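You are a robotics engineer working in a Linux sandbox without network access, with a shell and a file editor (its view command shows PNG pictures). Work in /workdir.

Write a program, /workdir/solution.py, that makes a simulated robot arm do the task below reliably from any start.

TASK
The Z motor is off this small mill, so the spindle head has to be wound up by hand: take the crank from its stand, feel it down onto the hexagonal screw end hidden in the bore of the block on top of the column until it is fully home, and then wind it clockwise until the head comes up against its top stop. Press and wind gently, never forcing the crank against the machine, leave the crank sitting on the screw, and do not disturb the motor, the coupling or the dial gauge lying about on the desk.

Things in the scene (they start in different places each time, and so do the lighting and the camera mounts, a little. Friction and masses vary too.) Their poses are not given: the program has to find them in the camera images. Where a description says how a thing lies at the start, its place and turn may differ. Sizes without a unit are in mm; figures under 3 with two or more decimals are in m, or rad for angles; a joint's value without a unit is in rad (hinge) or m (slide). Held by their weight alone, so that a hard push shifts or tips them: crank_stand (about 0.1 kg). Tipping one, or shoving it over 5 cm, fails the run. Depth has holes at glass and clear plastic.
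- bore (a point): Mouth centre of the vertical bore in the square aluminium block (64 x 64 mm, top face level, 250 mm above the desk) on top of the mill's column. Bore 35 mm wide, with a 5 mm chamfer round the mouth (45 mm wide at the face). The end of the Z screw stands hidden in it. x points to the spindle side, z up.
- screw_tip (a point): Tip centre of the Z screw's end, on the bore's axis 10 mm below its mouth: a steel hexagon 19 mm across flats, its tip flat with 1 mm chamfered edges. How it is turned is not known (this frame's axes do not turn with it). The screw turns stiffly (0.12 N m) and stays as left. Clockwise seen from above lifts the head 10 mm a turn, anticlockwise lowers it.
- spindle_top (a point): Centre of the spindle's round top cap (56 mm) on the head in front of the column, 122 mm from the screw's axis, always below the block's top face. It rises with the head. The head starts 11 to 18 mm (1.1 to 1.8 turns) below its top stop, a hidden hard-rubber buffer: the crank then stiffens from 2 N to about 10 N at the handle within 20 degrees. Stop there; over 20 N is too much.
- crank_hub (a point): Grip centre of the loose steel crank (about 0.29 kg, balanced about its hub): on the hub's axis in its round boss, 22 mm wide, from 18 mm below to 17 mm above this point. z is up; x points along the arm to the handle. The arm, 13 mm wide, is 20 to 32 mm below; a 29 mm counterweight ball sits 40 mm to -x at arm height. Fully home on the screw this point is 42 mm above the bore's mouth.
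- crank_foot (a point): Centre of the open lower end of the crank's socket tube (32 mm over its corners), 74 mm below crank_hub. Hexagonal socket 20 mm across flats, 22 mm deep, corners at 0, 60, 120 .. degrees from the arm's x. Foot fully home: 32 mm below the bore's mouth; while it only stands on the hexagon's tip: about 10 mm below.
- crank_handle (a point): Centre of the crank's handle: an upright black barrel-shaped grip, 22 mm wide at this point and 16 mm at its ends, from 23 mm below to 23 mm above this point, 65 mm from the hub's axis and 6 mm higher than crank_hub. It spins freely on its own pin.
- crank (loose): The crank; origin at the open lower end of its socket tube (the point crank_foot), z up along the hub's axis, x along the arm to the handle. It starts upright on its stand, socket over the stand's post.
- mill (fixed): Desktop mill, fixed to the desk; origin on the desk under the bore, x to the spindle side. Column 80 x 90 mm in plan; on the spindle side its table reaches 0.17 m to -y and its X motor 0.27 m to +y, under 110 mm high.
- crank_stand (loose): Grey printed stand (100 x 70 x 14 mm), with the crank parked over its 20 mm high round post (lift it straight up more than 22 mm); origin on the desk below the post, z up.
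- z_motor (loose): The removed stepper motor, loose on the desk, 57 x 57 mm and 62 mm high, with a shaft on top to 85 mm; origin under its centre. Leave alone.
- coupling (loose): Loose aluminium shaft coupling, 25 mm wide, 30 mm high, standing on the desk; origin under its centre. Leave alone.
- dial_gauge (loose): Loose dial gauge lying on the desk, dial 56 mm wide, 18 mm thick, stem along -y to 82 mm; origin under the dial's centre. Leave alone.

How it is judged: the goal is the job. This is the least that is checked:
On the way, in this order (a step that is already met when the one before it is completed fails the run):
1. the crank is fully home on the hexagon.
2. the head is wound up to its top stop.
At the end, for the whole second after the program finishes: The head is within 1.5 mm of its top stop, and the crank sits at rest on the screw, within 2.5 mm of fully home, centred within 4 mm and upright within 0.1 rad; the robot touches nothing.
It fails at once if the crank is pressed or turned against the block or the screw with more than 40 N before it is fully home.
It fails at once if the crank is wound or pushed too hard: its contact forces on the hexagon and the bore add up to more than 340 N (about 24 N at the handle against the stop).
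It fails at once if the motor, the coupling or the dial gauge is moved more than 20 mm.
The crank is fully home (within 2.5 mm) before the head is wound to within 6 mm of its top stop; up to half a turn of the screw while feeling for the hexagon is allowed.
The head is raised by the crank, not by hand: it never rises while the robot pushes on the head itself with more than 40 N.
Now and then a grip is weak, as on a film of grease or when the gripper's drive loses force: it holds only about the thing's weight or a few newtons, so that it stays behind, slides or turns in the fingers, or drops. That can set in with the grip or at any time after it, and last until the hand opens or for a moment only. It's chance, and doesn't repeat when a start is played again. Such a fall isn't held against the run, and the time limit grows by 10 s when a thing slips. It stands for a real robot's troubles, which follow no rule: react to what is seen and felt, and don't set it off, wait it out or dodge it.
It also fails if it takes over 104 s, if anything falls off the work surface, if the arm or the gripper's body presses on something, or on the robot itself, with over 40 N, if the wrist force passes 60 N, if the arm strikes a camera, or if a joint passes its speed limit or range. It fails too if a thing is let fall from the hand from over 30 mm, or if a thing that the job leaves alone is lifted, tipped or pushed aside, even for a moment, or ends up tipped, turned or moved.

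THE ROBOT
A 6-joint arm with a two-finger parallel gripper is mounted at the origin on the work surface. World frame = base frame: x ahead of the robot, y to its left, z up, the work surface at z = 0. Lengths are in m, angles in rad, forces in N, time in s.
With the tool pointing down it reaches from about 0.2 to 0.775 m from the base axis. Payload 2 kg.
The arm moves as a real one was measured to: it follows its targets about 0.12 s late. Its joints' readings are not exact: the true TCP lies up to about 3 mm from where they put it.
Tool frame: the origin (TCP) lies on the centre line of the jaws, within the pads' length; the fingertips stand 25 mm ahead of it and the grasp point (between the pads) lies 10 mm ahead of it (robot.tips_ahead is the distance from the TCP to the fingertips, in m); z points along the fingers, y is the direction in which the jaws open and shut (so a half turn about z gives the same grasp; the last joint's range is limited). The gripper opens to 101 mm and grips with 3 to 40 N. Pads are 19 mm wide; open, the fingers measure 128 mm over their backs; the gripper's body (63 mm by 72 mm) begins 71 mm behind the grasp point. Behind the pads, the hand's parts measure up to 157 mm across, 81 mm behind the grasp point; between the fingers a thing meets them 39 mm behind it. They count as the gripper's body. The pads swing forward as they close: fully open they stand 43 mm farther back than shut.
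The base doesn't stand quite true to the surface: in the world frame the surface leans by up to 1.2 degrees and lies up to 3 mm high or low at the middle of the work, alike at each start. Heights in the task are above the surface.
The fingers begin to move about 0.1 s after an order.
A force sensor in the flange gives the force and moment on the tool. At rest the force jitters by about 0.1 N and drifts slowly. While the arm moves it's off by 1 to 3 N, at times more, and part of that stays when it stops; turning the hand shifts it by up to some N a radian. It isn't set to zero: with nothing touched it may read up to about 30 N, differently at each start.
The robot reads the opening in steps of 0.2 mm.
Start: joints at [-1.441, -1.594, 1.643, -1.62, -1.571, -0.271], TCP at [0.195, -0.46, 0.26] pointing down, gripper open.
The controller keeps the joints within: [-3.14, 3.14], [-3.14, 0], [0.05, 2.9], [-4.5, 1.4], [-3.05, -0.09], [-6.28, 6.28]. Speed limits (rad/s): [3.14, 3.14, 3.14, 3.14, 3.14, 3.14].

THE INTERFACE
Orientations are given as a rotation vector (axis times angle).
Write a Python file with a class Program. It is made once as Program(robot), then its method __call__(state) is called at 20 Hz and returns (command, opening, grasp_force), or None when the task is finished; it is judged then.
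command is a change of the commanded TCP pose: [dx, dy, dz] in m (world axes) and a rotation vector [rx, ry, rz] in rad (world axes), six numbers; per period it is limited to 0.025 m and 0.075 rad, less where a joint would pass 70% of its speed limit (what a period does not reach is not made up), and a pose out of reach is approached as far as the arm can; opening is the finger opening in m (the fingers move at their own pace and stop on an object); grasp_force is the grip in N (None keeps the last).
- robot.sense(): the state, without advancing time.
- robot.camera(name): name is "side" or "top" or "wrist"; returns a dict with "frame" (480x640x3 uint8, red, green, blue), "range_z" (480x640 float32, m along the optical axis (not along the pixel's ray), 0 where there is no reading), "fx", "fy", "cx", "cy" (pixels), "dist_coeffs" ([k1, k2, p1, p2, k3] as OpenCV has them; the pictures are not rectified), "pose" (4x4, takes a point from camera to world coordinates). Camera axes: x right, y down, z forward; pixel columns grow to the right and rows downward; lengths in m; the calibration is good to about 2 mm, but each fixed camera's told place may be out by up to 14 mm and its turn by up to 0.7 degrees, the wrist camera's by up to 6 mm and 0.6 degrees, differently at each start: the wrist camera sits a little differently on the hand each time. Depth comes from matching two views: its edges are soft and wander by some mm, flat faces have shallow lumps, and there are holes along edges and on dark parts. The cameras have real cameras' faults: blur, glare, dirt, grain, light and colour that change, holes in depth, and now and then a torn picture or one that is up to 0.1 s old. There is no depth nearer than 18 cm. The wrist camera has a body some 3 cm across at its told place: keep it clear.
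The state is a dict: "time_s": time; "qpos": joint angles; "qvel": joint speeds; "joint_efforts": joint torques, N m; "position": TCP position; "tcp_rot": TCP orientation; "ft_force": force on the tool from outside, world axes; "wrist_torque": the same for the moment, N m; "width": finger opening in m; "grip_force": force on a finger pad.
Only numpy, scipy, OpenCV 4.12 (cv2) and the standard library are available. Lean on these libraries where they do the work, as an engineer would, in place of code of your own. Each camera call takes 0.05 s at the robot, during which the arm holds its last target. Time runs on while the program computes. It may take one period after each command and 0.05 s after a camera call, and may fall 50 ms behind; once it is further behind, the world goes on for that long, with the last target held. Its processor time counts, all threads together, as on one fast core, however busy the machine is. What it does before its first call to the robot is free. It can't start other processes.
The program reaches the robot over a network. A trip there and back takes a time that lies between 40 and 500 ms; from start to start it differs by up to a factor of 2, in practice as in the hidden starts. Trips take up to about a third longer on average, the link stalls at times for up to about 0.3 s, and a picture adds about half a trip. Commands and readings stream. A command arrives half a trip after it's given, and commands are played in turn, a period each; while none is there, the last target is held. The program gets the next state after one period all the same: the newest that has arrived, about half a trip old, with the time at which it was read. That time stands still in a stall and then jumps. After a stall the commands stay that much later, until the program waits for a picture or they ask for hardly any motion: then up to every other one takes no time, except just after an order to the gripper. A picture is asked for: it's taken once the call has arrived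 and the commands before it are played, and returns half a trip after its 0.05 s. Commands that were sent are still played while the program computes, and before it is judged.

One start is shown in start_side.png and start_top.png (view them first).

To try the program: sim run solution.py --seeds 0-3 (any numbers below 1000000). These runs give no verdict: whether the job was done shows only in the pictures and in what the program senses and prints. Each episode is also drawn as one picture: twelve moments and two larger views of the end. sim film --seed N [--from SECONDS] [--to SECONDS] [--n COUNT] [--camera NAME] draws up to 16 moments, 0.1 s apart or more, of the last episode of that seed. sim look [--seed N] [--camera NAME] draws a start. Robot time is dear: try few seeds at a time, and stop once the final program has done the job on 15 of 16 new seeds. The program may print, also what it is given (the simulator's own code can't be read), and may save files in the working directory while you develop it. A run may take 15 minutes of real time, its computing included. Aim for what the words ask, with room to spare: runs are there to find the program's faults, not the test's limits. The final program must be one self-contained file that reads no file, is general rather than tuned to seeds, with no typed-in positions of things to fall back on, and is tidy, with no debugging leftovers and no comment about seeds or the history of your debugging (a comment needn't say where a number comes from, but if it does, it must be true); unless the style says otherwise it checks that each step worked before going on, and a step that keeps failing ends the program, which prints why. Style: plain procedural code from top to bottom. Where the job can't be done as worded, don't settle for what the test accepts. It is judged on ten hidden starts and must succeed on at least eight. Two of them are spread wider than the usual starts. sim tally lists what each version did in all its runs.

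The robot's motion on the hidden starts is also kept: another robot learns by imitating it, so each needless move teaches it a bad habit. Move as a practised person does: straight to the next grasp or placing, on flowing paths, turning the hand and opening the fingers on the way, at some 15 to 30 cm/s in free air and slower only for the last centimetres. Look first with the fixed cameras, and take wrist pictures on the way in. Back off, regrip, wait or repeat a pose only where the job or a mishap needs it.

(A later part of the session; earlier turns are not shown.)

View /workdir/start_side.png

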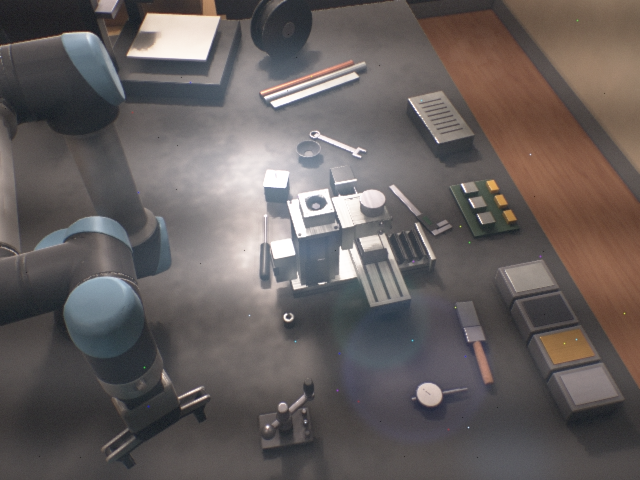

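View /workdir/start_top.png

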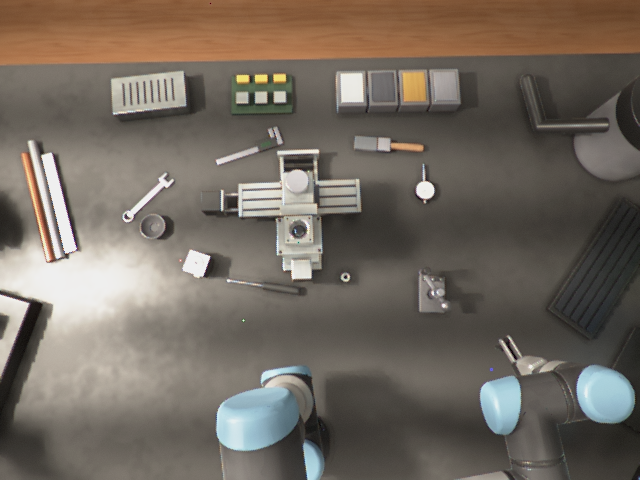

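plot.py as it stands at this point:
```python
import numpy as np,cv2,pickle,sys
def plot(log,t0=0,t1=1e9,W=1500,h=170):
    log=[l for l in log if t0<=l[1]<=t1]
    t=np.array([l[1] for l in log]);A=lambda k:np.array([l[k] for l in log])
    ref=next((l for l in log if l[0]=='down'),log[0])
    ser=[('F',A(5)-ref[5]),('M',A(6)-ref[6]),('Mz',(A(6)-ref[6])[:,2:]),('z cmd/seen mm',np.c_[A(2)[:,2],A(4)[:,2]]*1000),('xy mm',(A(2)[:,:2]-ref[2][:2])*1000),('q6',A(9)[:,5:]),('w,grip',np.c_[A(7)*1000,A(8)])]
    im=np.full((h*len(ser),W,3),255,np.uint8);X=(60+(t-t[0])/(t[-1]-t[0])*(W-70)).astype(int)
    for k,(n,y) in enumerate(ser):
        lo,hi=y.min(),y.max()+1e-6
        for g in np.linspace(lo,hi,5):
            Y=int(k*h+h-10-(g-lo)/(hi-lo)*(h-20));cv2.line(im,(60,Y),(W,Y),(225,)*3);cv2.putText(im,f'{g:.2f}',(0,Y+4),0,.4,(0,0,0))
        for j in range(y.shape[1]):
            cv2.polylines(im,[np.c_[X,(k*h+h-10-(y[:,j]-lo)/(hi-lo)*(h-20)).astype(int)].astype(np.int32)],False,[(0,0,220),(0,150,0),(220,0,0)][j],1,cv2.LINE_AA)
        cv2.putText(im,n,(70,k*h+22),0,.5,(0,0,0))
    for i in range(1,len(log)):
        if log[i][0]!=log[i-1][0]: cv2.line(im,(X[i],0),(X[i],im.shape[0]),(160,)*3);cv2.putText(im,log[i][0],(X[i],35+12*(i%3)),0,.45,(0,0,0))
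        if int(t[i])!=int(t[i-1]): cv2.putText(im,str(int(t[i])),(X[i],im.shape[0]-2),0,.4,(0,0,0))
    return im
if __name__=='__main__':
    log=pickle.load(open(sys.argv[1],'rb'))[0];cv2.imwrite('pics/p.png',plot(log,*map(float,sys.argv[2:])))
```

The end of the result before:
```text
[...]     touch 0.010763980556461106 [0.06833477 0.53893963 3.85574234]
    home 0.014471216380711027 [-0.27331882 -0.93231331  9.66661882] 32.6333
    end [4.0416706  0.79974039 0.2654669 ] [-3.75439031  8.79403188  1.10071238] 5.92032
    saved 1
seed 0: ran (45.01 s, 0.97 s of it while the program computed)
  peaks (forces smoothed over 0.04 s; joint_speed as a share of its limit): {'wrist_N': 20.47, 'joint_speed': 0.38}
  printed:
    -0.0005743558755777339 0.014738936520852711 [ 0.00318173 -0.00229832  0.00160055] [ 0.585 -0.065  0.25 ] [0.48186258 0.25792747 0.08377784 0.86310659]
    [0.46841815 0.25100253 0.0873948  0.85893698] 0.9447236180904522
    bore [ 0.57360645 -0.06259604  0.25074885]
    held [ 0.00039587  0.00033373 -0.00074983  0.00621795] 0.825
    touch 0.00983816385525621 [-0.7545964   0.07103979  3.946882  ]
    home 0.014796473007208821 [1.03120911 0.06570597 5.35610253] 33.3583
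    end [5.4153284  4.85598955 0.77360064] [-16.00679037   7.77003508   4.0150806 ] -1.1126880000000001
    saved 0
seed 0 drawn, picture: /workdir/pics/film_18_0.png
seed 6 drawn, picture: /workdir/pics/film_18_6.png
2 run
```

```bash
cd /workdir; python3 plot.py data/x0.pkl 8; cp pics/p.png pics/p0.png; python3 plot.py data/x1.pkl 8
```

View /workdir/pics/p0.png

View /workdir/pics/p.png

View /workdir/pics/film_18_0.png

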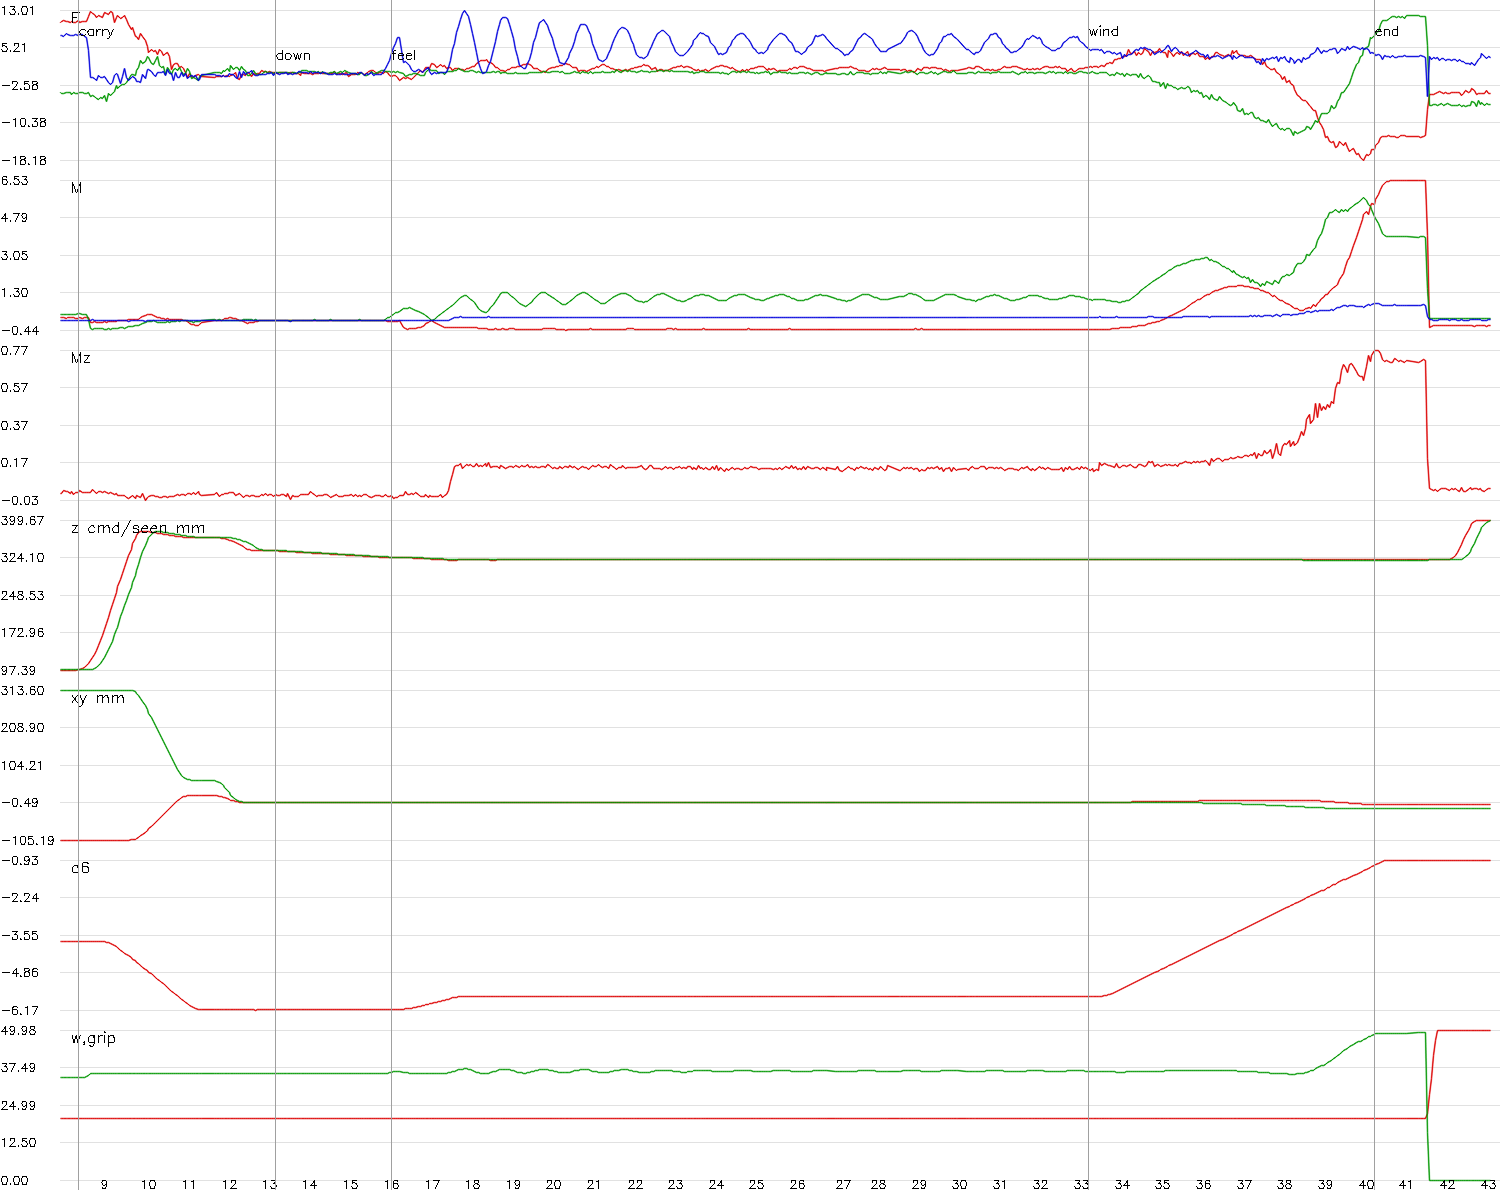

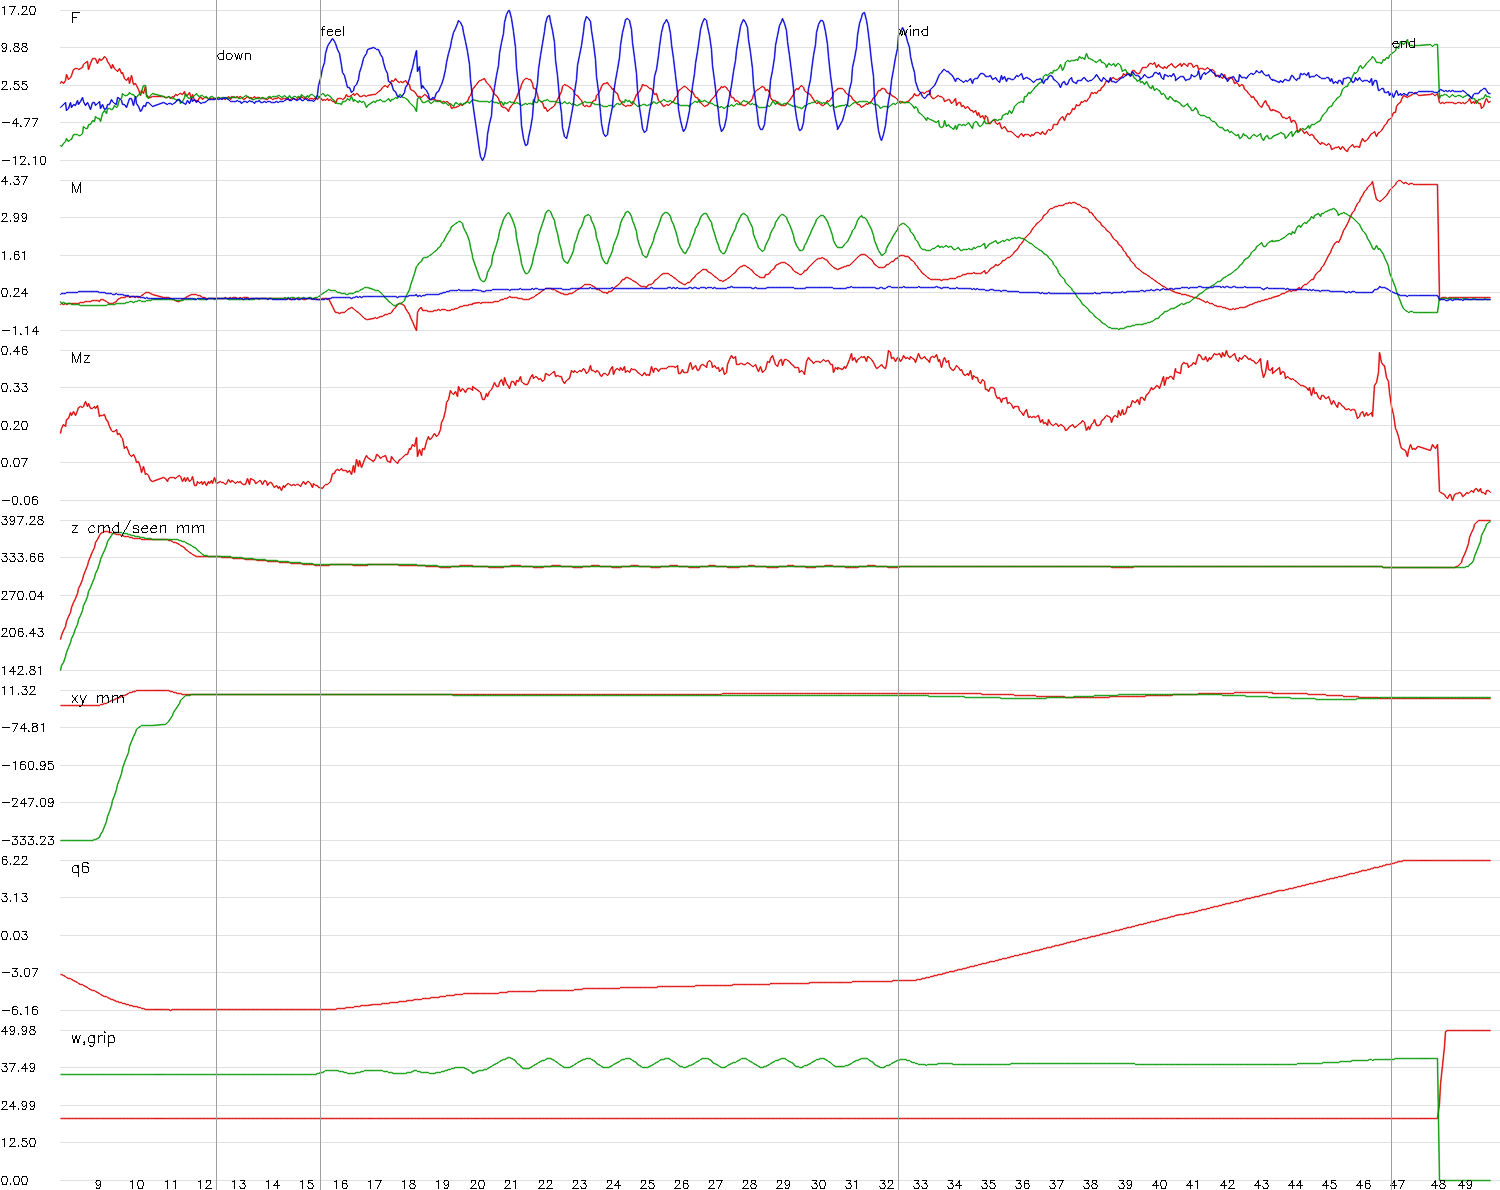

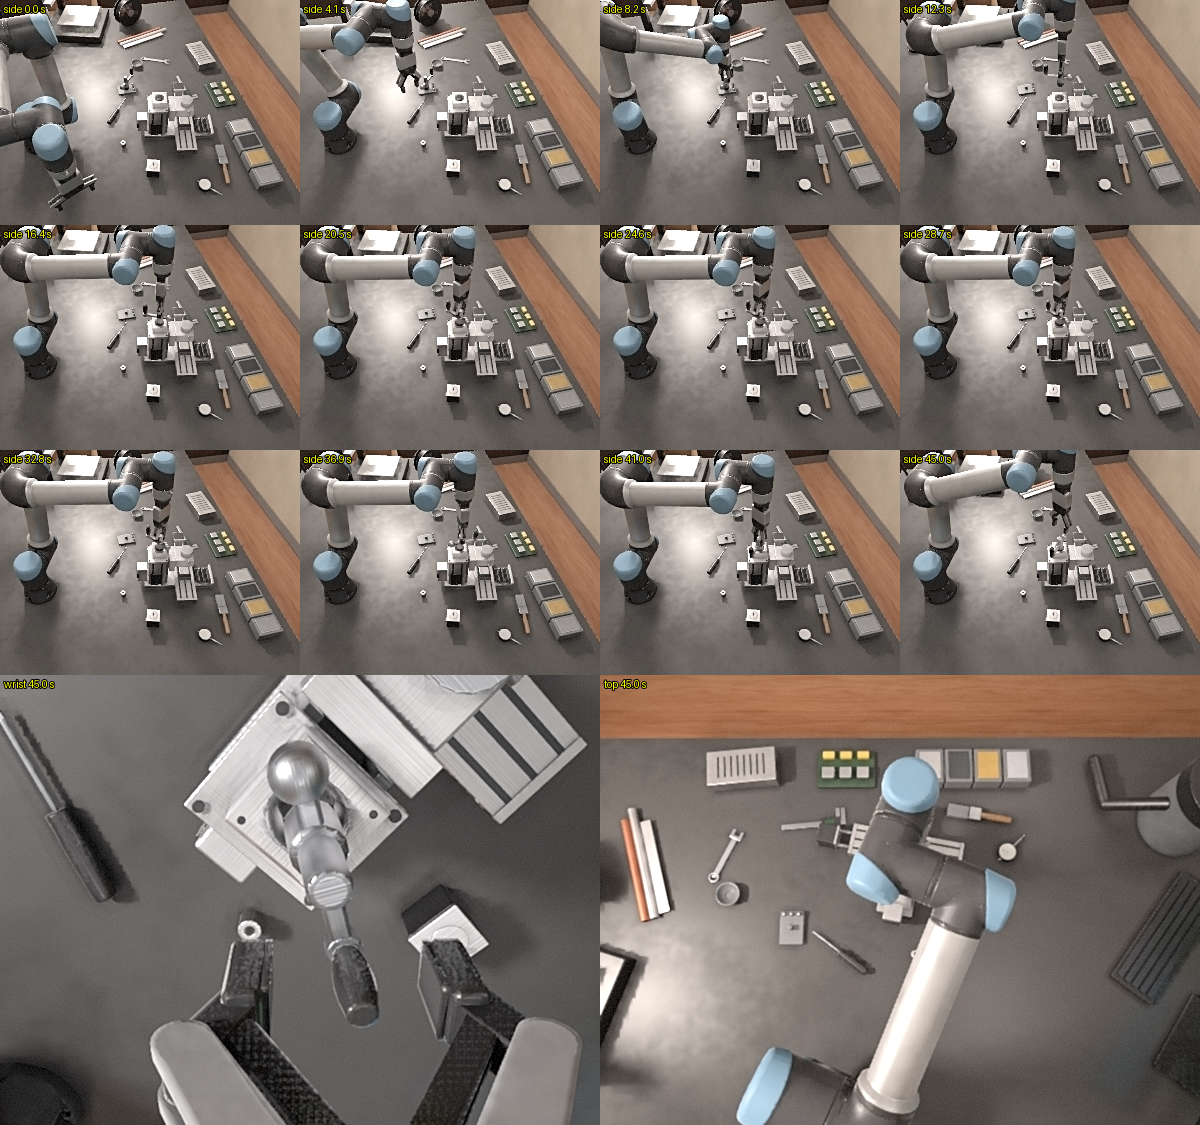

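```bash
cd /workdir; python3 -c "
import pickle,numpy as np
np.set_printoptions(suppress=True,linewidth=220,precision=2)
for f in (0,1):
  log=pickle.load(open(f'data/x{f}.pkl','rb'))[0]
  ref=next(l for l in log if l[0]=='down')
  def T(l,v):
    y=l[9][0]-l[9][5];c,s=np.cos(y),np.sin(y);return np.array([c*v[0]+s*v[1],-s*v[0]+c*v[1],v[2]])
  print('run',f)
  for i,l in enumerate(log):
    if (l[1]<15 and i%8==0) or (15<l[1]<20 and i%3==0) or (l[0]=='grip' and f==0 and i%2==0) or (i>len(log)-30 and i%6==0): print(l[0],'%.2f'%l[1],(l[2]-ref[2])*1000,(l[4]-ref[2])*1000,'q6 %.2f'%l[9][5],T(l,l[5]),T(l,l[6]),'%.1f %.1f'%(l[7]*1000,l[8]))
"
```

```text
run 0
go 0.00 [-378.53 -393.49  -70.55] [-378.69 -393.88  -70.65] q6 -0.27 [-2.76  3.68 -6.86] [0.06 0.12 0.04] 100.7 0.0
go 1.89 [-359.   -344.87  -57.87] [-376.29 -387.87  -69.23] q6 -0.31 [-2.07  3.53 -7.04] [-0.05  0.02  0.03] 87.6 0.0
go 2.29 [-327.51 -266.45  -37.42] [-349.95 -322.9   -52.03] q6 -0.70 [-3.89  2.26 -6.64] [-0.03  0.13  0.05] 50.0 0.0
go 2.68 [-296.01 -188.04  -16.98] [-319.06 -246.17  -32.02] q6 -1.13 [-6.27  0.07 -7.8 ] [-0.08  0.22  0.05] 50.0 0.0
go 3.08 [-264.51 -109.62    3.47] [-288.18 -169.39  -12.04] q6 -1.52 [-7.35  1.2  -6.29] [-0.07  0.31  0.07] 50.0 0.0
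go 3.49 [-233.02  -31.2    17.59] [-256.02  -89.38    8.8 ] q6 -1.89 [-9.85  2.35 -7.53] [0.01 0.41 0.11] 50.0 0.0
go 3.89 [-201.52   47.21   -3.34] [-224.51  -11.04   13.47] q6 -2.22 [-11.37   3.85  -7.43] [0.1  0.43 0.11] 50.0 0.0
go 4.28 [-170.02  125.63  -27.49] [-193.72   65.69   -9.05] q6 -2.54 [-11.     6.74  -6.77] [0.18 0.4  0.11] 50.0 0.0
go 4.68 [-138.53  204.05  -51.64] [-162.23  144.1   -33.14] q6 -2.88 [-9.49 10.57 -5.89] [0.26 0.34 0.11] 50.0 0.0
go 5.09 [-107.05  282.42  -75.84] [-130.11  224.15  -57.79] q6 -3.27 [-6.14  8.91 -8.  ] [0.26 0.22 0.08] 50.0 0.0
go 5.48 [ -91.74  320.52 -138.89] [-100.25  298.47  -84.24] q6 -3.66 [-4.25  8.49 -6.01] [0.2  0.23 0.06] 50.0 0.0
go 5.89 [ -91.74  320.52 -157.51] [ -91.95  320.4  -150.91] q6 -3.77 [-3.68  8.33 -6.9 ] [0.22 0.13 0.07] 50.0 0.0
go 6.53 [ -99.97  316.29 -184.94] [ -91.94  320.33 -158.42] q6 -3.77 [-4.07  7.83 -6.09] [0.22 0.14 0.06] 50.0 0.0
go 6.94 [-105.19  313.6  -231.13] [-103.17  314.62 -201.  ] q6 -3.78 [-4.14  7.65 -6.37] [0.21 0.09 0.07] 50.0 0.0
grip 7.34 [-105.19  313.6  -240.11] [-105.27  313.58 -236.85] q6 -3.78 [-4.1   8.48 -6.88] [0.22 0.13 0.05] 50.0 0.0
grip 7.44 [-105.19  313.6  -240.11] [-105.26  313.58 -239.3 ] q6 -3.78 [-4.14  7.74 -6.96] [0.23 0.13 0.06] 50.0 0.0
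grip 7.54 [-105.19  313.6  -240.11] [-105.22  313.59 -239.98] q6 -3.78 [-4.98  7.89 -6.68] [0.22 0.15 0.06] 48.0 0.0
grip 7.63 [-105.19  313.6  -240.11] [-105.18  313.59 -240.08] q6 -3.77 [-4.5   8.19 -6.58] [0.24 0.15 0.06] 36.5 0.0
grip 7.73 [-105.19  313.6  -240.11] [-105.18  313.59 -240.08] q6 -3.78 [-4.69  8.11 -6.54] [0.22 0.14 0.07] 23.9 0.0
grip 7.83 [-105.19  313.6  -240.11] [-105.15  313.76 -239.85] q6 -3.77 [-3.52  6.04 -1.49] [-0.44 -0.19  0.07] 20.6 34.3
grip 7.94 [-105.19  313.6  -240.11] [-105.16  313.76 -239.84] q6 -3.78 [-3.85  6.1  -1.79] [-0.43 -0.18  0.06] 20.6 34.3
grip 8.04 [-105.19  313.6  -240.11] [-105.17  313.74 -239.85] q6 -3.77 [-3.72  5.95 -1.88] [-0.43 -0.18  0.05] 20.6 34.3
grip 8.13 [-105.19  313.6  -240.11] [-105.15  313.76 -239.83] q6 -3.77 [-3.79  6.39 -2.18] [-0.44 -0.18  0.07] 20.6 34.3
grip 8.23 [-105.19  313.6  -240.11] [-105.14  313.76 -239.84] q6 -3.77 [-3.89  6.28 -1.72] [-0.44 -0.18  0.07] 20.6 34.3
grip 8.33 [-105.19  313.6  -240.11] [-105.14  313.75 -239.83] q6 -3.77 [-3.59  6.46 -1.98] [-0.45 -0.18  0.06] 20.6 34.3
grip 8.43 [-105.19  313.6  -240.11] [-105.15  313.75 -239.85] q6 -3.77 [-3.58  6.21 -1.79] [-0.44 -0.19  0.06] 20.6 34.3
carry 8.53 [-105.19  313.6  -239.15] [-105.16  313.77 -239.84] q6 -3.77 [-3.8   6.05 -1.73] [-0.45 -0.19  0.07] 20.6 34.3
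carry 8.94 [-105.19  313.6  -200.65] [-105.51  313.47 -234.55] q6 -3.78 [ -3.56   7.67 -11.21] [0.2  0.09 0.05] 20.6 35.4
carry 9.33 [-105.19  313.6  -108.45] [-105.29  313.57 -181.86] q6 -3.87 [ -4.28   8.17 -11.79] [0.21 0.11 0.06] 20.4 35.4
carry 9.73 [-105.19  313.6    -8.45] [-105.07  313.62  -88.17] q6 -4.28 [ -3.     6.14 -11.33] [0.12 0.09 0.03] 20.4 35.4
carry 10.14 [-83.53 269.61  39.83] [-103.82  311.56   10.67] q6 -4.74 [ -4.45   4.45 -10.86] [0.01 0.26 0.02] 20.4 35.4
carry 10.53 [-39.45 180.05  34.52] [-74.59 251.96  38.34] q6 -5.20 [-2.92  3.17 -9.63] [0.   0.14 0.03] 20.4 35.4
carry 10.94 [ 4.12 91.55 29.24] [-29.69 160.73  33.07] q6 -5.68 [ -3.29   1.76 -10.69] [-0.03  0.16  0.05] 20.4 35.4
carry 11.33 [18.57 62.2  27.49] [10.31 79.13 28.09] q6 -6.08 [ -4.85   0.04 -10.54] [-0.19  0.01  0.06] 20.4 35.4
carry 12.01 [15.6  52.26 25.85] [18.49 62.17 27.15] q6 -6.17 [ -4.92   1.17 -10.49] [-0.03  0.17  0.05] 20.4 35.4
carry 12.41 [ 1.49  5.   15.24] [11.49 38.46 23.25] q6 -6.17 [ -5.78   1.98 -10.82] [0.01 0.17 0.05] 20.4 35.4
carry 12.80 [0.   0.   0.51] [ 0.5   1.76 10.16] q6 -6.17 [ -4.67   1.45 -10.02] [-0.12  0.13  0.05] 20.4 35.4
carry 13.21 [0.   0.   0.24] [-0.11  0.04 -0.01] q6 -6.17 [-4.33  1.28 -9.8 ] [-0.05  0.14  0.05] 20.4 35.4
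down 13.61 [ 0.    0.   -1.23] [-0.08  0.04 -0.21] q6 -6.17 [-4.41  1.32 -9.7 ] [-0.05  0.16  0.04] 20.4 35.4
down 14.00 [ 0.    0.   -3.17] [-0.08  0.03 -2.05] q6 -6.17 [-4.67  1.48 -9.63] [-0.05  0.16  0.05] 20.4 35.4
down 14.41 [ 0.    0.   -5.11] [-0.08  0.03 -4.02] q6 -6.17 [-4.7   1.19 -9.74] [-0.04  0.16  0.05] 20.4 35.4
down 14.81 [ 0.    0.   -7.09] [-0.09  0.03 -5.94] q6 -6.17 [-4.39  1.42 -9.85] [-0.04  0.15  0.05] 20.4 35.4
down 15.06 [ 0.    0.   -8.34] [-0.08  0.03 -7.2 ] q6 -6.17 [-4.75  1.44 -9.97] [-0.04  0.15  0.04] 20.4 35.4
down 15.21 [ 0.    0.   -9.09] [-0.09  0.02 -7.96] q6 -6.17 [-4.69  0.84 -9.9 ] [-0.04  0.16  0.05] 20.4 35.4
down 15.36 [ 0.    0.   -9.83] [-0.08  0.03 -8.69] q6 -6.17 [-4.35  0.86 -9.98] [-0.05  0.16  0.04] 20.4 35.4
down 15.51 [  0.     0.   -10.56] [-0.09  0.03 -9.48] q6 -6.17 [ -4.62   0.75 -10.07] [-0.05  0.17  0.05] 20.4 35.4
down 15.65 [  0.     0.   -11.31] [ -0.09   0.03 -10.13] q6 -6.17 [ -3.96   0.89 -10.12] [-0.05  0.16  0.04] 20.4 35.4
down 15.81 [  0.     0.   -12.05] [ -0.08   0.04 -10.9 ] q6 -6.17 [ -4.28   0.98 -10.05] [-0.05  0.15  0.05] 20.4 35.4
down 15.95 [  0.    0.  -12.8] [ -0.1   -0.   -11.62] q6 -6.17 [ -4.67   1.62 -10.01] [-0.04  0.16  0.04] 20.4 35.4
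down 16.10 [  0.     0.   -13.41] [ -0.07   0.   -12.26] q6 -6.17 [-4.57  1.44 -7.98] [-0.15  0.25  0.04] 20.6 35.6
feel 16.25 [  0.     0.   -13.66] [ -0.01  -0.06 -12.72] q6 -6.17 [-5.05  1.02 -4.51] [-0.22  0.38  0.03] 20.6 36.0
feel 16.40 [ -0.     0.   -13.55] [  0.03  -0.08 -13.02] q6 -6.17 [-5.87  0.53 -2.28] [-0.25  0.52  0.05] 20.6 36.3
feel 16.56 [ -0.    0.  -13.8] [ -0.18  -0.13 -13.66] q6 -6.13 [-5.16 -0.32 -7.42] [-0.64  0.44  0.07] 20.6 35.7
feel 16.70 [ -0.     0.   -14.36] [ -0.23  -0.16 -13.81] q6 -6.10 [-5.51 -0.09 -8.95] [-0.68  0.42  0.06] 20.6 35.6
feel 16.86 [ -0.     0.   -15.03] [ -0.23  -0.11 -14.  ] q6 -6.05 [-4.26  0.27 -9.05] [-0.57  0.32  0.05] 20.4 35.5
feel 17.01 [ -0.     0.   -15.72] [ -0.17  -0.09 -14.47] q6 -6.00 [-3.64  0.37 -9.19] [-0.4   0.23  0.04] 20.4 35.5
feel 17.15 [ -0.     0.   -16.36] [ -0.14  -0.04 -15.08] q6 -5.95 [-4.33  1.26 -9.44] [-0.18  0.16  0.04] 20.4 35.4
feel 17.31 [  0.01   0.   -17.1 ] [ -0.14  -0.03 -15.79] q6 -5.89 [-4.11  0.9  -9.76] [-0.28  0.14  0.04] 20.4 35.5
feel 17.46 [  0.02   0.   -17.82] [ -0.18  -0.1  -16.41] q6 -5.84 [-3.69  0.48 -9.55] [-0.54  0.17  0.04] 20.4 35.5
feel 17.60 [  0.02   0.   -18.49] [ -0.23  -0.14 -17.04] q6 -5.79 [-3.98  0.35 -8.69] [-0.73  0.23  0.07] 20.6 35.7
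feel 17.75 [  0.02   0.   -18.68] [ -0.14  -0.19 -17.43] q6 -5.74 [-4.39  0.07 -3.63] [-0.92  0.33  0.2 ] 20.6 36.2
feel 17.90 [  0.02   0.   -18.24] [ -0.07  -0.25 -17.68] q6 -5.70 [-4.62  0.04  1.37] [-1.16  0.47  0.22] 20.6 36.8
feel 18.06 [  0.02   0.   -17.46] [ -0.07  -0.24 -17.78] q6 -5.70 [-4.25 -0.18  2.58] [-1.23  0.52  0.21] 20.6 37.0
feel 18.20 [  0.02   0.   -16.99] [ -0.12  -0.21 -17.67] q6 -5.70 [-4.04  0.23 -1.59] [-1.04  0.37  0.2 ] 20.6 36.5
feel 18.36 [  0.05   0.   -17.21] [ -0.21  -0.16 -17.49] q6 -5.70 [-3.35  0.82 -7.48] [-0.78  0.16  0.2 ] 20.6 35.7
feel 18.51 [  0.14   0.   -17.9 ] [ -0.21  -0.15 -17.4 ] q6 -5.70 [-3.06  1.15 -9.65] [-0.64  0.03  0.21] 20.4 35.5
feel 18.65 [  0.21   0.01 -18.46] [ -0.17  -0.16 -17.46] q6 -5.70 [-3.29  0.84 -7.4 ] [-0.82  0.14  0.2 ] 20.6 35.8
feel 18.81 [  0.22   0.01 -18.39] [ -0.03  -0.22 -17.63] q6 -5.70 [-3.96 -0.02 -1.12] [-1.17  0.39  0.2 ] 20.6 36.5
feel 18.95 [  0.22   0.01 -17.81] [  0.05  -0.27 -17.76] q6 -5.70 [-4.25 -0.68  1.84] [-1.38  0.55  0.2 ] 20.6 36.9
feel 19.11 [  0.22   0.01 -17.23] [  0.04  -0.22 -17.72] q6 -5.70 [-3.88 -0.62  0.35] [-1.3  0.5  0.2] 20.6 36.8
feel 19.26 [  0.22   0.01 -17.13] [ -0.03  -0.21 -17.57] q6 -5.70 [-3.94 -0.11 -4.76] [-1.13  0.36  0.2 ] 20.6 36.2
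feel 19.41 [  0.22   0.01 -17.61] [ -0.08  -0.18 -17.43] q6 -5.70 [-3.51  0.21 -8.48] [-0.96  0.22  0.2 ] 20.4 35.7
feel 19.56 [  0.25   0.   -18.19] [ -0.06  -0.17 -17.46] q6 -5.70 [-3.18  0.51 -7.81] [-0.93  0.19  0.21] 20.6 35.7
feel 19.71 [  0.25   0.   -18.38] [ -0.01  -0.21 -17.57] q6 -5.70 [-3.95 -0.19 -3.39] [-1.15  0.34  0.2 ] 20.6 36.2
feel 19.86 [  0.25   0.   -18.04] [  0.07  -0.25 -17.69] q6 -5.70 [-4.22 -0.57  0.65] [-1.35  0.52  0.19] 20.6 36.7
end 41.87 [ -7.12 -16.76 -17.84] [ -7.11 -16.69 -17.85] q6 -0.93 [-8.56  1.06 -6.53] [-0.04  0.32  0.07] 41.4 0.0
end 42.16 [ -7.12 -16.76 -17.84] [ -7.12 -16.77 -17.84] q6 -0.93 [-8.35  0.75 -7.15] [-0.05  0.33  0.08] 50.0 0.0
end 42.46 [ -7.12 -16.76  -3.84] [ -7.12 -16.77 -17.81] q6 -0.93 [-8.48  0.62 -7.3 ] [-0.06  0.33  0.07] 50.0 0.0
end 42.77 [ -7.12 -16.76  48.16] [ -7.17 -16.73  -0.81] q6 -0.93 [-8.15  0.54 -7.99] [-0.05  0.32  0.09] 50.0 0.0
end 43.06 [ -7.12 -16.76  62.16] [ -6.89 -16.84  47.63] q6 -0.94 [-8.22  1.22 -5.73] [-0.05  0.34  0.07] 50.0 0.0
run 1
go 0.00 [-301.76 -538.87  -72.02] [-301.98 -539.02  -72.17] q6 -0.27 [-5.87  0.34  0.55] [ 0.    0.18 -0.17] 100.7 0.0
go 1.64 [-274.63 -519.91  -53.05] [-300.09 -537.69  -70.93] q6 -0.30 [-5.63 -0.73  0.23] [-0.1   0.14 -0.17] 91.7 0.0
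go 2.05 [-230.87 -489.34  -22.47] [-265.9  -513.96  -47.01] q6 -0.66 [-8.36  1.39 -0.1 ] [ 0.03  0.22 -0.26] 50.0 0.0
go 2.44 [-187.11 -458.76    8.11] [-223.88 -484.6   -17.62] q6 -1.10 [-8.31  2.85  0.48] [ 0.07  0.24 -0.31] 50.0 0.0
go 2.85 [-143.35 -428.19    9.  ] [-179.32 -453.52   12.66] q6 -1.57 [-7.31  6.25  0.72] [ 0.15  0.22 -0.32] 50.0 0.0
go 3.25 [ -99.59 -397.62  -25.56] [-135.54 -422.94    2.83] q6 -2.03 [-5.1   8.15  1.41] [ 0.2   0.19 -0.31] 50.0 0.0
go 3.65 [ -55.82 -367.05  -60.24] [ -91.79 -392.36  -31.67] q6 -2.49 [-2.95  8.57  0.6 ] [ 0.23  0.11 -0.26] 50.0 0.0
go 4.05 [ -25.09 -345.57 -116.95] [ -48.12 -361.85  -66.47] q6 -2.95 [-0.29  6.82  1.34] [ 0.16  0.04 -0.16] 50.0 0.0
go 4.45 [ -24.37 -345.07 -155.16] [ -24.7  -345.46 -131.29] q6 -3.19 [0.8  4.17 0.01] [ 0.13  0.02 -0.1 ] 50.0 0.0
go 5.14 [ -24.42 -341.48 -168.6 ] [ -24.35 -345.06 -155.17] q6 -3.20 [0.77 5.63 0.85] [ 0.16  0.01 -0.1 ] 50.0 0.0
go 5.54 [ -24.52 -333.23 -221.29] [ -24.27 -339.03 -179.31] q6 -3.15 [-0.36  5.67  2.5 ] [ 0.17  0.02 -0.12] 50.0 0.0
go 5.94 [ -24.52 -333.23 -239.16] [ -24.5  -333.24 -227.26] q6 -3.11 [0.76 5.46 1.1 ] [ 0.15  0.   -0.12] 50.0 0.0
grip 6.34 [ -24.52 -333.23 -239.16] [ -24.51 -333.21 -239.12] q6 -3.11 [0.37 5.27 1.22] [ 0.15  0.03 -0.1 ] 40.8 0.0
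grip 6.74 [ -24.52 -333.23 -239.16] [ -24.33 -333.22 -238.9 ] q6 -3.11 [1.39 4.85 5.16] [-0.07 -0.36 -0.11] 20.6 34.5
grip 7.14 [ -24.52 -333.23 -239.16] [ -24.33 -333.24 -238.89] q6 -3.11 [1.41 4.75 4.95] [-0.07 -0.35 -0.11] 20.6 34.5
carry 7.54 [ -24.52 -333.23 -215.01] [ -24.63 -333.08 -238.44] q6 -3.11 [ 0.04  5.44 -2.04] [ 0.15 -0.01 -0.12] 20.6 35.2
carry 7.94 [ -24.52 -333.23 -157.19] [ -24.6  -333.14 -206.03] q6 -3.15 [-0.23  5.55 -1.68] [ 0.16 -0.01 -0.11] 20.6 35.2
carry 8.34 [ -24.52 -333.23  -94.24] [ -24.49 -333.24 -146.34] q6 -3.59 [ 1.35  3.86 -1.55] [ 0.1  -0.04 -0.04] 20.6 35.2
carry 8.74 [ -24.52 -333.23  -31.29] [ -24.47 -333.25  -83.39] q6 -4.16 [ 0.12  0.6  -1.37] [ 0.04 -0.03 -0.02] 20.6 35.2
carry 9.13 [ -24.12 -330.28   29.62] [ -24.44 -333.28  -21.71] q6 -4.72 [-0.87 -0.31 -1.74] [-0.01  0.01 -0.02] 20.6 35.2
carry 9.54 [ -13.86 -255.01   40.38] [ -22.99 -322.96   35.31] q6 -5.28 [-2.5  -1.05 -0.9 ] [-0.04 -0.11 -0.11] 20.6 35.2
carry 9.94 [  -0.38 -156.08   34.74] [ -11.22 -237.51   39.19] q6 -5.64 [-5.94 -0.67 -1.96] [-0.04  0.16 -0.17] 20.6 35.2
carry 10.34 [ 10.67 -74.96  30.11] [   2.25 -138.66   33.57] q6 -5.95 [-7.29  1.09 -2.35] [-0.01  0.22 -0.21] 20.6 35.2
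carry 10.74 [ 11.28 -69.88  29.79] [ 10.94 -72.61  29.79] q6 -6.16 [-7.96  3.06 -2.29] [ 0.15  0.29 -0.28] 20.6 35.2
carry 11.43 [  5.44 -33.72  23.29] [ 10.83 -67.34  29.08] q6 -6.16 [-7.1   2.25 -1.41] [-0.07  0.19 -0.27] 20.6 35.2
carry 11.83 [ 0.03 -0.18  7.45] [  3.75 -22.89  20.84] q6 -6.16 [-6.51  3.07 -1.64] [ 0.13  0.27 -0.28] 20.6 35.2
carry 12.22 [0.   0.   0.24] [-0.04 -0.19  4.36] q6 -6.15 [-7.74  3.47 -1.39] [ 0.06  0.27 -0.29] 20.6 35.2
down 12.63 [0. 0. 0.] [-0.06  0.    0.04] q6 -6.15 [-7.45  3.13 -0.62] [ 0.01  0.26 -0.29] 20.6 35.2
down 13.03 [ 0.    0.   -1.97] [-0.05  0.01 -0.62] q6 -6.15 [-7.73  3.25 -1.38] [ 0.05  0.27 -0.28] 20.6 35.2
down 13.43 [ 0.    0.   -3.97] [-0.06  0.01 -2.54] q6 -6.15 [-7.66  3.13 -1.3 ] [ 0.06  0.25 -0.29] 20.6 35.2
down 13.82 [ 0.    0.   -5.97] [-0.05  0.   -4.47] q6 -6.15 [-7.37  3.08 -1.24] [ 0.04  0.27 -0.28] 20.6 35.2
down 14.23 [ 0.    0.   -7.97] [-0.07  0.   -6.53] q6 -6.15 [-7.59  3.24 -1.52] [ 0.03  0.28 -0.28] 20.6 35.2
down 14.63 [ 0.    0.   -9.97] [-0.06  0.01 -8.54] q6 -6.15 [-7.69  3.54 -1.15] [ 0.02  0.3  -0.3 ] 20.6 35.2
down 15.03 [  0.     0.   -11.96] [ -0.08   0.   -10.56] q6 -6.15 [-7.36  3.37 -0.95] [ 0.    0.29 -0.29] 20.6 35.2
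down 15.18 [  0.     0.   -12.71] [ -0.08  -0.01 -11.29] q6 -6.15 [-7.64  3.39 -1.16] [-0.02  0.3  -0.28] 20.6 35.2
down 15.33 [  0.     0.   -13.45] [ -0.08   0.01 -12.04] q6 -6.15 [-7.67  3.16 -1.06] [ 0.01  0.3  -0.28] 20.6 35.2
down 15.48 [  0.    0.  -14.2] [ -0.07  -0.   -12.76] q6 -6.15 [-7.8   3.47 -1.2 ] [ 0.    0.28 -0.29] 20.6 35.2
down 15.63 [  0.     0.   -14.81] [ -0.02  -0.01 -13.39] q6 -6.15 [-7.47  3.33  1.89] [-0.01  0.33 -0.3 ] 20.6 35.6
feel 15.78 [  0.     0.   -14.87] [  0.12  -0.05 -13.78] q6 -6.15 [-7.8   3.7   6.31] [-0.03  0.48 -0.29] 20.6 36.1
feel 15.93 [  0.     0.   -14.43] [  0.22  -0.02 -14.01] q6 -6.15 [-8.07  3.44  9.76] [-0.07  0.58 -0.29] 20.6 36.6
feel 16.08 [  0.    0.  -13.8] [  0.25  -0.14 -14.07] q6 -6.11 [-8.09  2.17 10.5 ] [-0.49  0.44 -0.25] 20.6 36.6
feel 16.23 [  0.     0.   -13.37] [  0.18  -0.21 -13.9 ] q6 -6.06 [-7.43  1.31  8.02] [-0.6   0.3  -0.24] 20.6 36.3
feel 16.38 [  0.     0.   -13.46] [  0.07  -0.22 -13.64] q6 -6.01 [-7.69  1.4   3.71] [-0.56  0.24 -0.24] 20.6 35.9
feel 16.53 [  0.     0.   -13.89] [ -0.02  -0.14 -13.45] q6 -5.95 [-7.44  1.24  1.5 ] [-0.44  0.29 -0.24] 20.6 35.6
feel 16.68 [  0.     0.   -14.42] [ -0.05  -0.15 -13.48] q6 -5.90 [-7.43  1.18  1.67] [-0.5   0.28 -0.25] 20.6 35.6
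feel 16.83 [  0.     0.   -14.69] [  0.02  -0.2  -13.66] q6 -5.85 [-7.59  0.46  4.31] [-0.7   0.23 -0.21] 20.6 35.9
feel 16.98 [  0.     0.   -14.53] [  0.11  -0.29 -13.88] q6 -5.79 [-7.08 -0.14  7.51] [-0.89  0.18 -0.2 ] 20.6 36.4
feel 17.05 [  0.    -0.01 -14.14] [  0.14  -0.3  -13.95] q6 -5.77 [-6.83 -0.65  8.82] [-0.95  0.14 -0.2 ] 20.6 36.5
feel 17.28 [  0.    -0.01 -13.7 ] [  0.2   -0.29 -13.95] q6 -5.70 [-7.09 -0.62  9.08] [-0.84  0.04 -0.2 ] 20.6 36.5
feel 17.43 [  0.    -0.01 -13.33] [  0.19  -0.3  -13.89] q6 -5.68 [-6.73  0.2   7.91] [-0.76 -0.02 -0.2 ] 20.6 36.4
feel 17.58 [  0.08  -0.03 -13.23] [  0.16  -0.28 -13.72] q6 -5.63 [-5.85  0.18  4.99] [-0.55 -0.16 -0.19] 20.6 36.1
feel 17.73 [  0.16  -0.04 -13.5 ] [  0.12  -0.25 -13.51] q6 -5.58 [-5.57  0.31  2.48] [-0.38 -0.25 -0.21] 20.6 35.8
feel 17.88 [  0.35  -0.05 -14.  ] [  0.06  -0.18 -13.36] q6 -5.53 [-5.47  1.29  0.59] [-0.17 -0.17 -0.21] 20.6 35.5
feel 18.03 [  0.5   -0.03 -14.68] [  0.06  -0.13 -13.37] q6 -5.48 [-6.35  0.69 -0.42] [-0.13 -0.02 -0.2 ] 20.6 35.4
feel 18.18 [  0.66  -0.03 -15.25] [  0.14  -0.17 -13.52] q6 -5.42 [-5.59  0.22  1.45] [-0.41 -0.06 -0.18] 20.6 35.6
feel 18.32 [  0.75  -0.06 -15.53] [  0.26  -0.27 -13.79] q6 -5.37 [-5.7  -2.04  4.05] [-0.93 -0.15 -0.17] 20.6 35.9
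feel 18.48 [  0.78  -0.12 -15.33] [  0.41  -0.44 -14.18] q6 -5.32 [-4.67 -3.99  8.72] [-1.76 -0.27 -0.13] 20.6 36.6
feel 18.63 [  0.78  -0.12 -15.52] [  0.26  -0.17 -15.15] q6 -5.27 [-6.71 -3.82  1.27] [-1.57  0.45 -0.19] 20.6 35.8
feel 18.78 [  0.78  -0.12 -16.01] [  0.25  -0.2  -15.7 ] q6 -5.21 [-6.07 -3.94  0.83] [-1.77  0.33 -0.14] 20.6 35.7
feel 18.93 [  0.78  -0.12 -16.72] [  0.2   -0.26 -15.78] q6 -5.16 [-5.88 -5.09 -0.84] [-1.92  0.25 -0.13] 20.6 35.6
feel 19.08 [  0.78  -0.12 -17.4 ] [  0.19  -0.25 -15.88] q6 -5.11 [-5.91 -5.46  0.43] [-2.06  0.23 -0.12] 20.6 35.7
feel 19.23 [  0.78  -0.12 -17.86] [  0.17  -0.24 -16.22] q6 -5.06 [-5.64 -6.21  2.1 ] [-2.3   0.2  -0.08] 20.6 36.0
feel 19.38 [  0.78  -0.12 -17.93] [  0.23  -0.25 -16.6 ] q6 -5.00 [-4.92 -6.42  6.23] [-2.6   0.11 -0.01] 20.6 36.6
feel 19.53 [  0.75  -0.15 -17.45] [  0.28  -0.24 -16.98] q6 -4.95 [-4.65 -7.9  10.67] [-2.92  0.03  0.03] 20.6 37.2
feel 19.68 [  0.71  -0.18 -16.54] [  0.34  -0.25 -17.17] q6 -4.90 [-4.4  -7.74 13.86] [-3.08 -0.05  0.01] 20.6 37.6
feel 19.83 [  0.68  -0.2  -15.51] [  0.34  -0.2  -17.21] q6 -4.85 [-3.74 -7.87 13.32] [-3.02 -0.14  0.04] 20.6 37.5
feel 19.98 [  0.68  -0.2  -14.91] [  0.26  -0.21 -17.07] q6 -4.82 [-4.1  -7.1   8.46] [-2.58 -0.18  0.04] 20.6 36.9
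end 48.62 [ -7.97  -5.8  -17.89] [ -7.97  -5.77 -17.9 ] q6 6.22 [-7.8   4.94  0.64] [ 0.1   0.27 -0.32] 44.5 0.0
end 48.92 [ -7.97  -5.8  -17.89] [ -7.96  -5.78 -17.9 ] q6 6.22 [-7.81  4.59  0.73] [ 0.1   0.26 -0.32] 50.0 0.0
end 49.23 [-7.97 -5.8   3.71] [ -7.99  -5.79 -17.81] q6 6.22 [-7.9   4.67  0.73] [ 0.1   0.29 -0.33] 50.0 0.0
end 49.52 [-7.97 -5.8  54.11] [-8.02 -5.78  0.4 ] q6 6.22 [-7.91  4.28  0.33] [ 0.1   0.26 -0.31] 50.0 0.0
end 49.83 [-7.97 -5.8  62.11] [-7.73 -5.82 49.56] q6 6.22 [-7.3   5.05  1.27] [ 0.1   0.26 -0.32] 50.0 0.0
```

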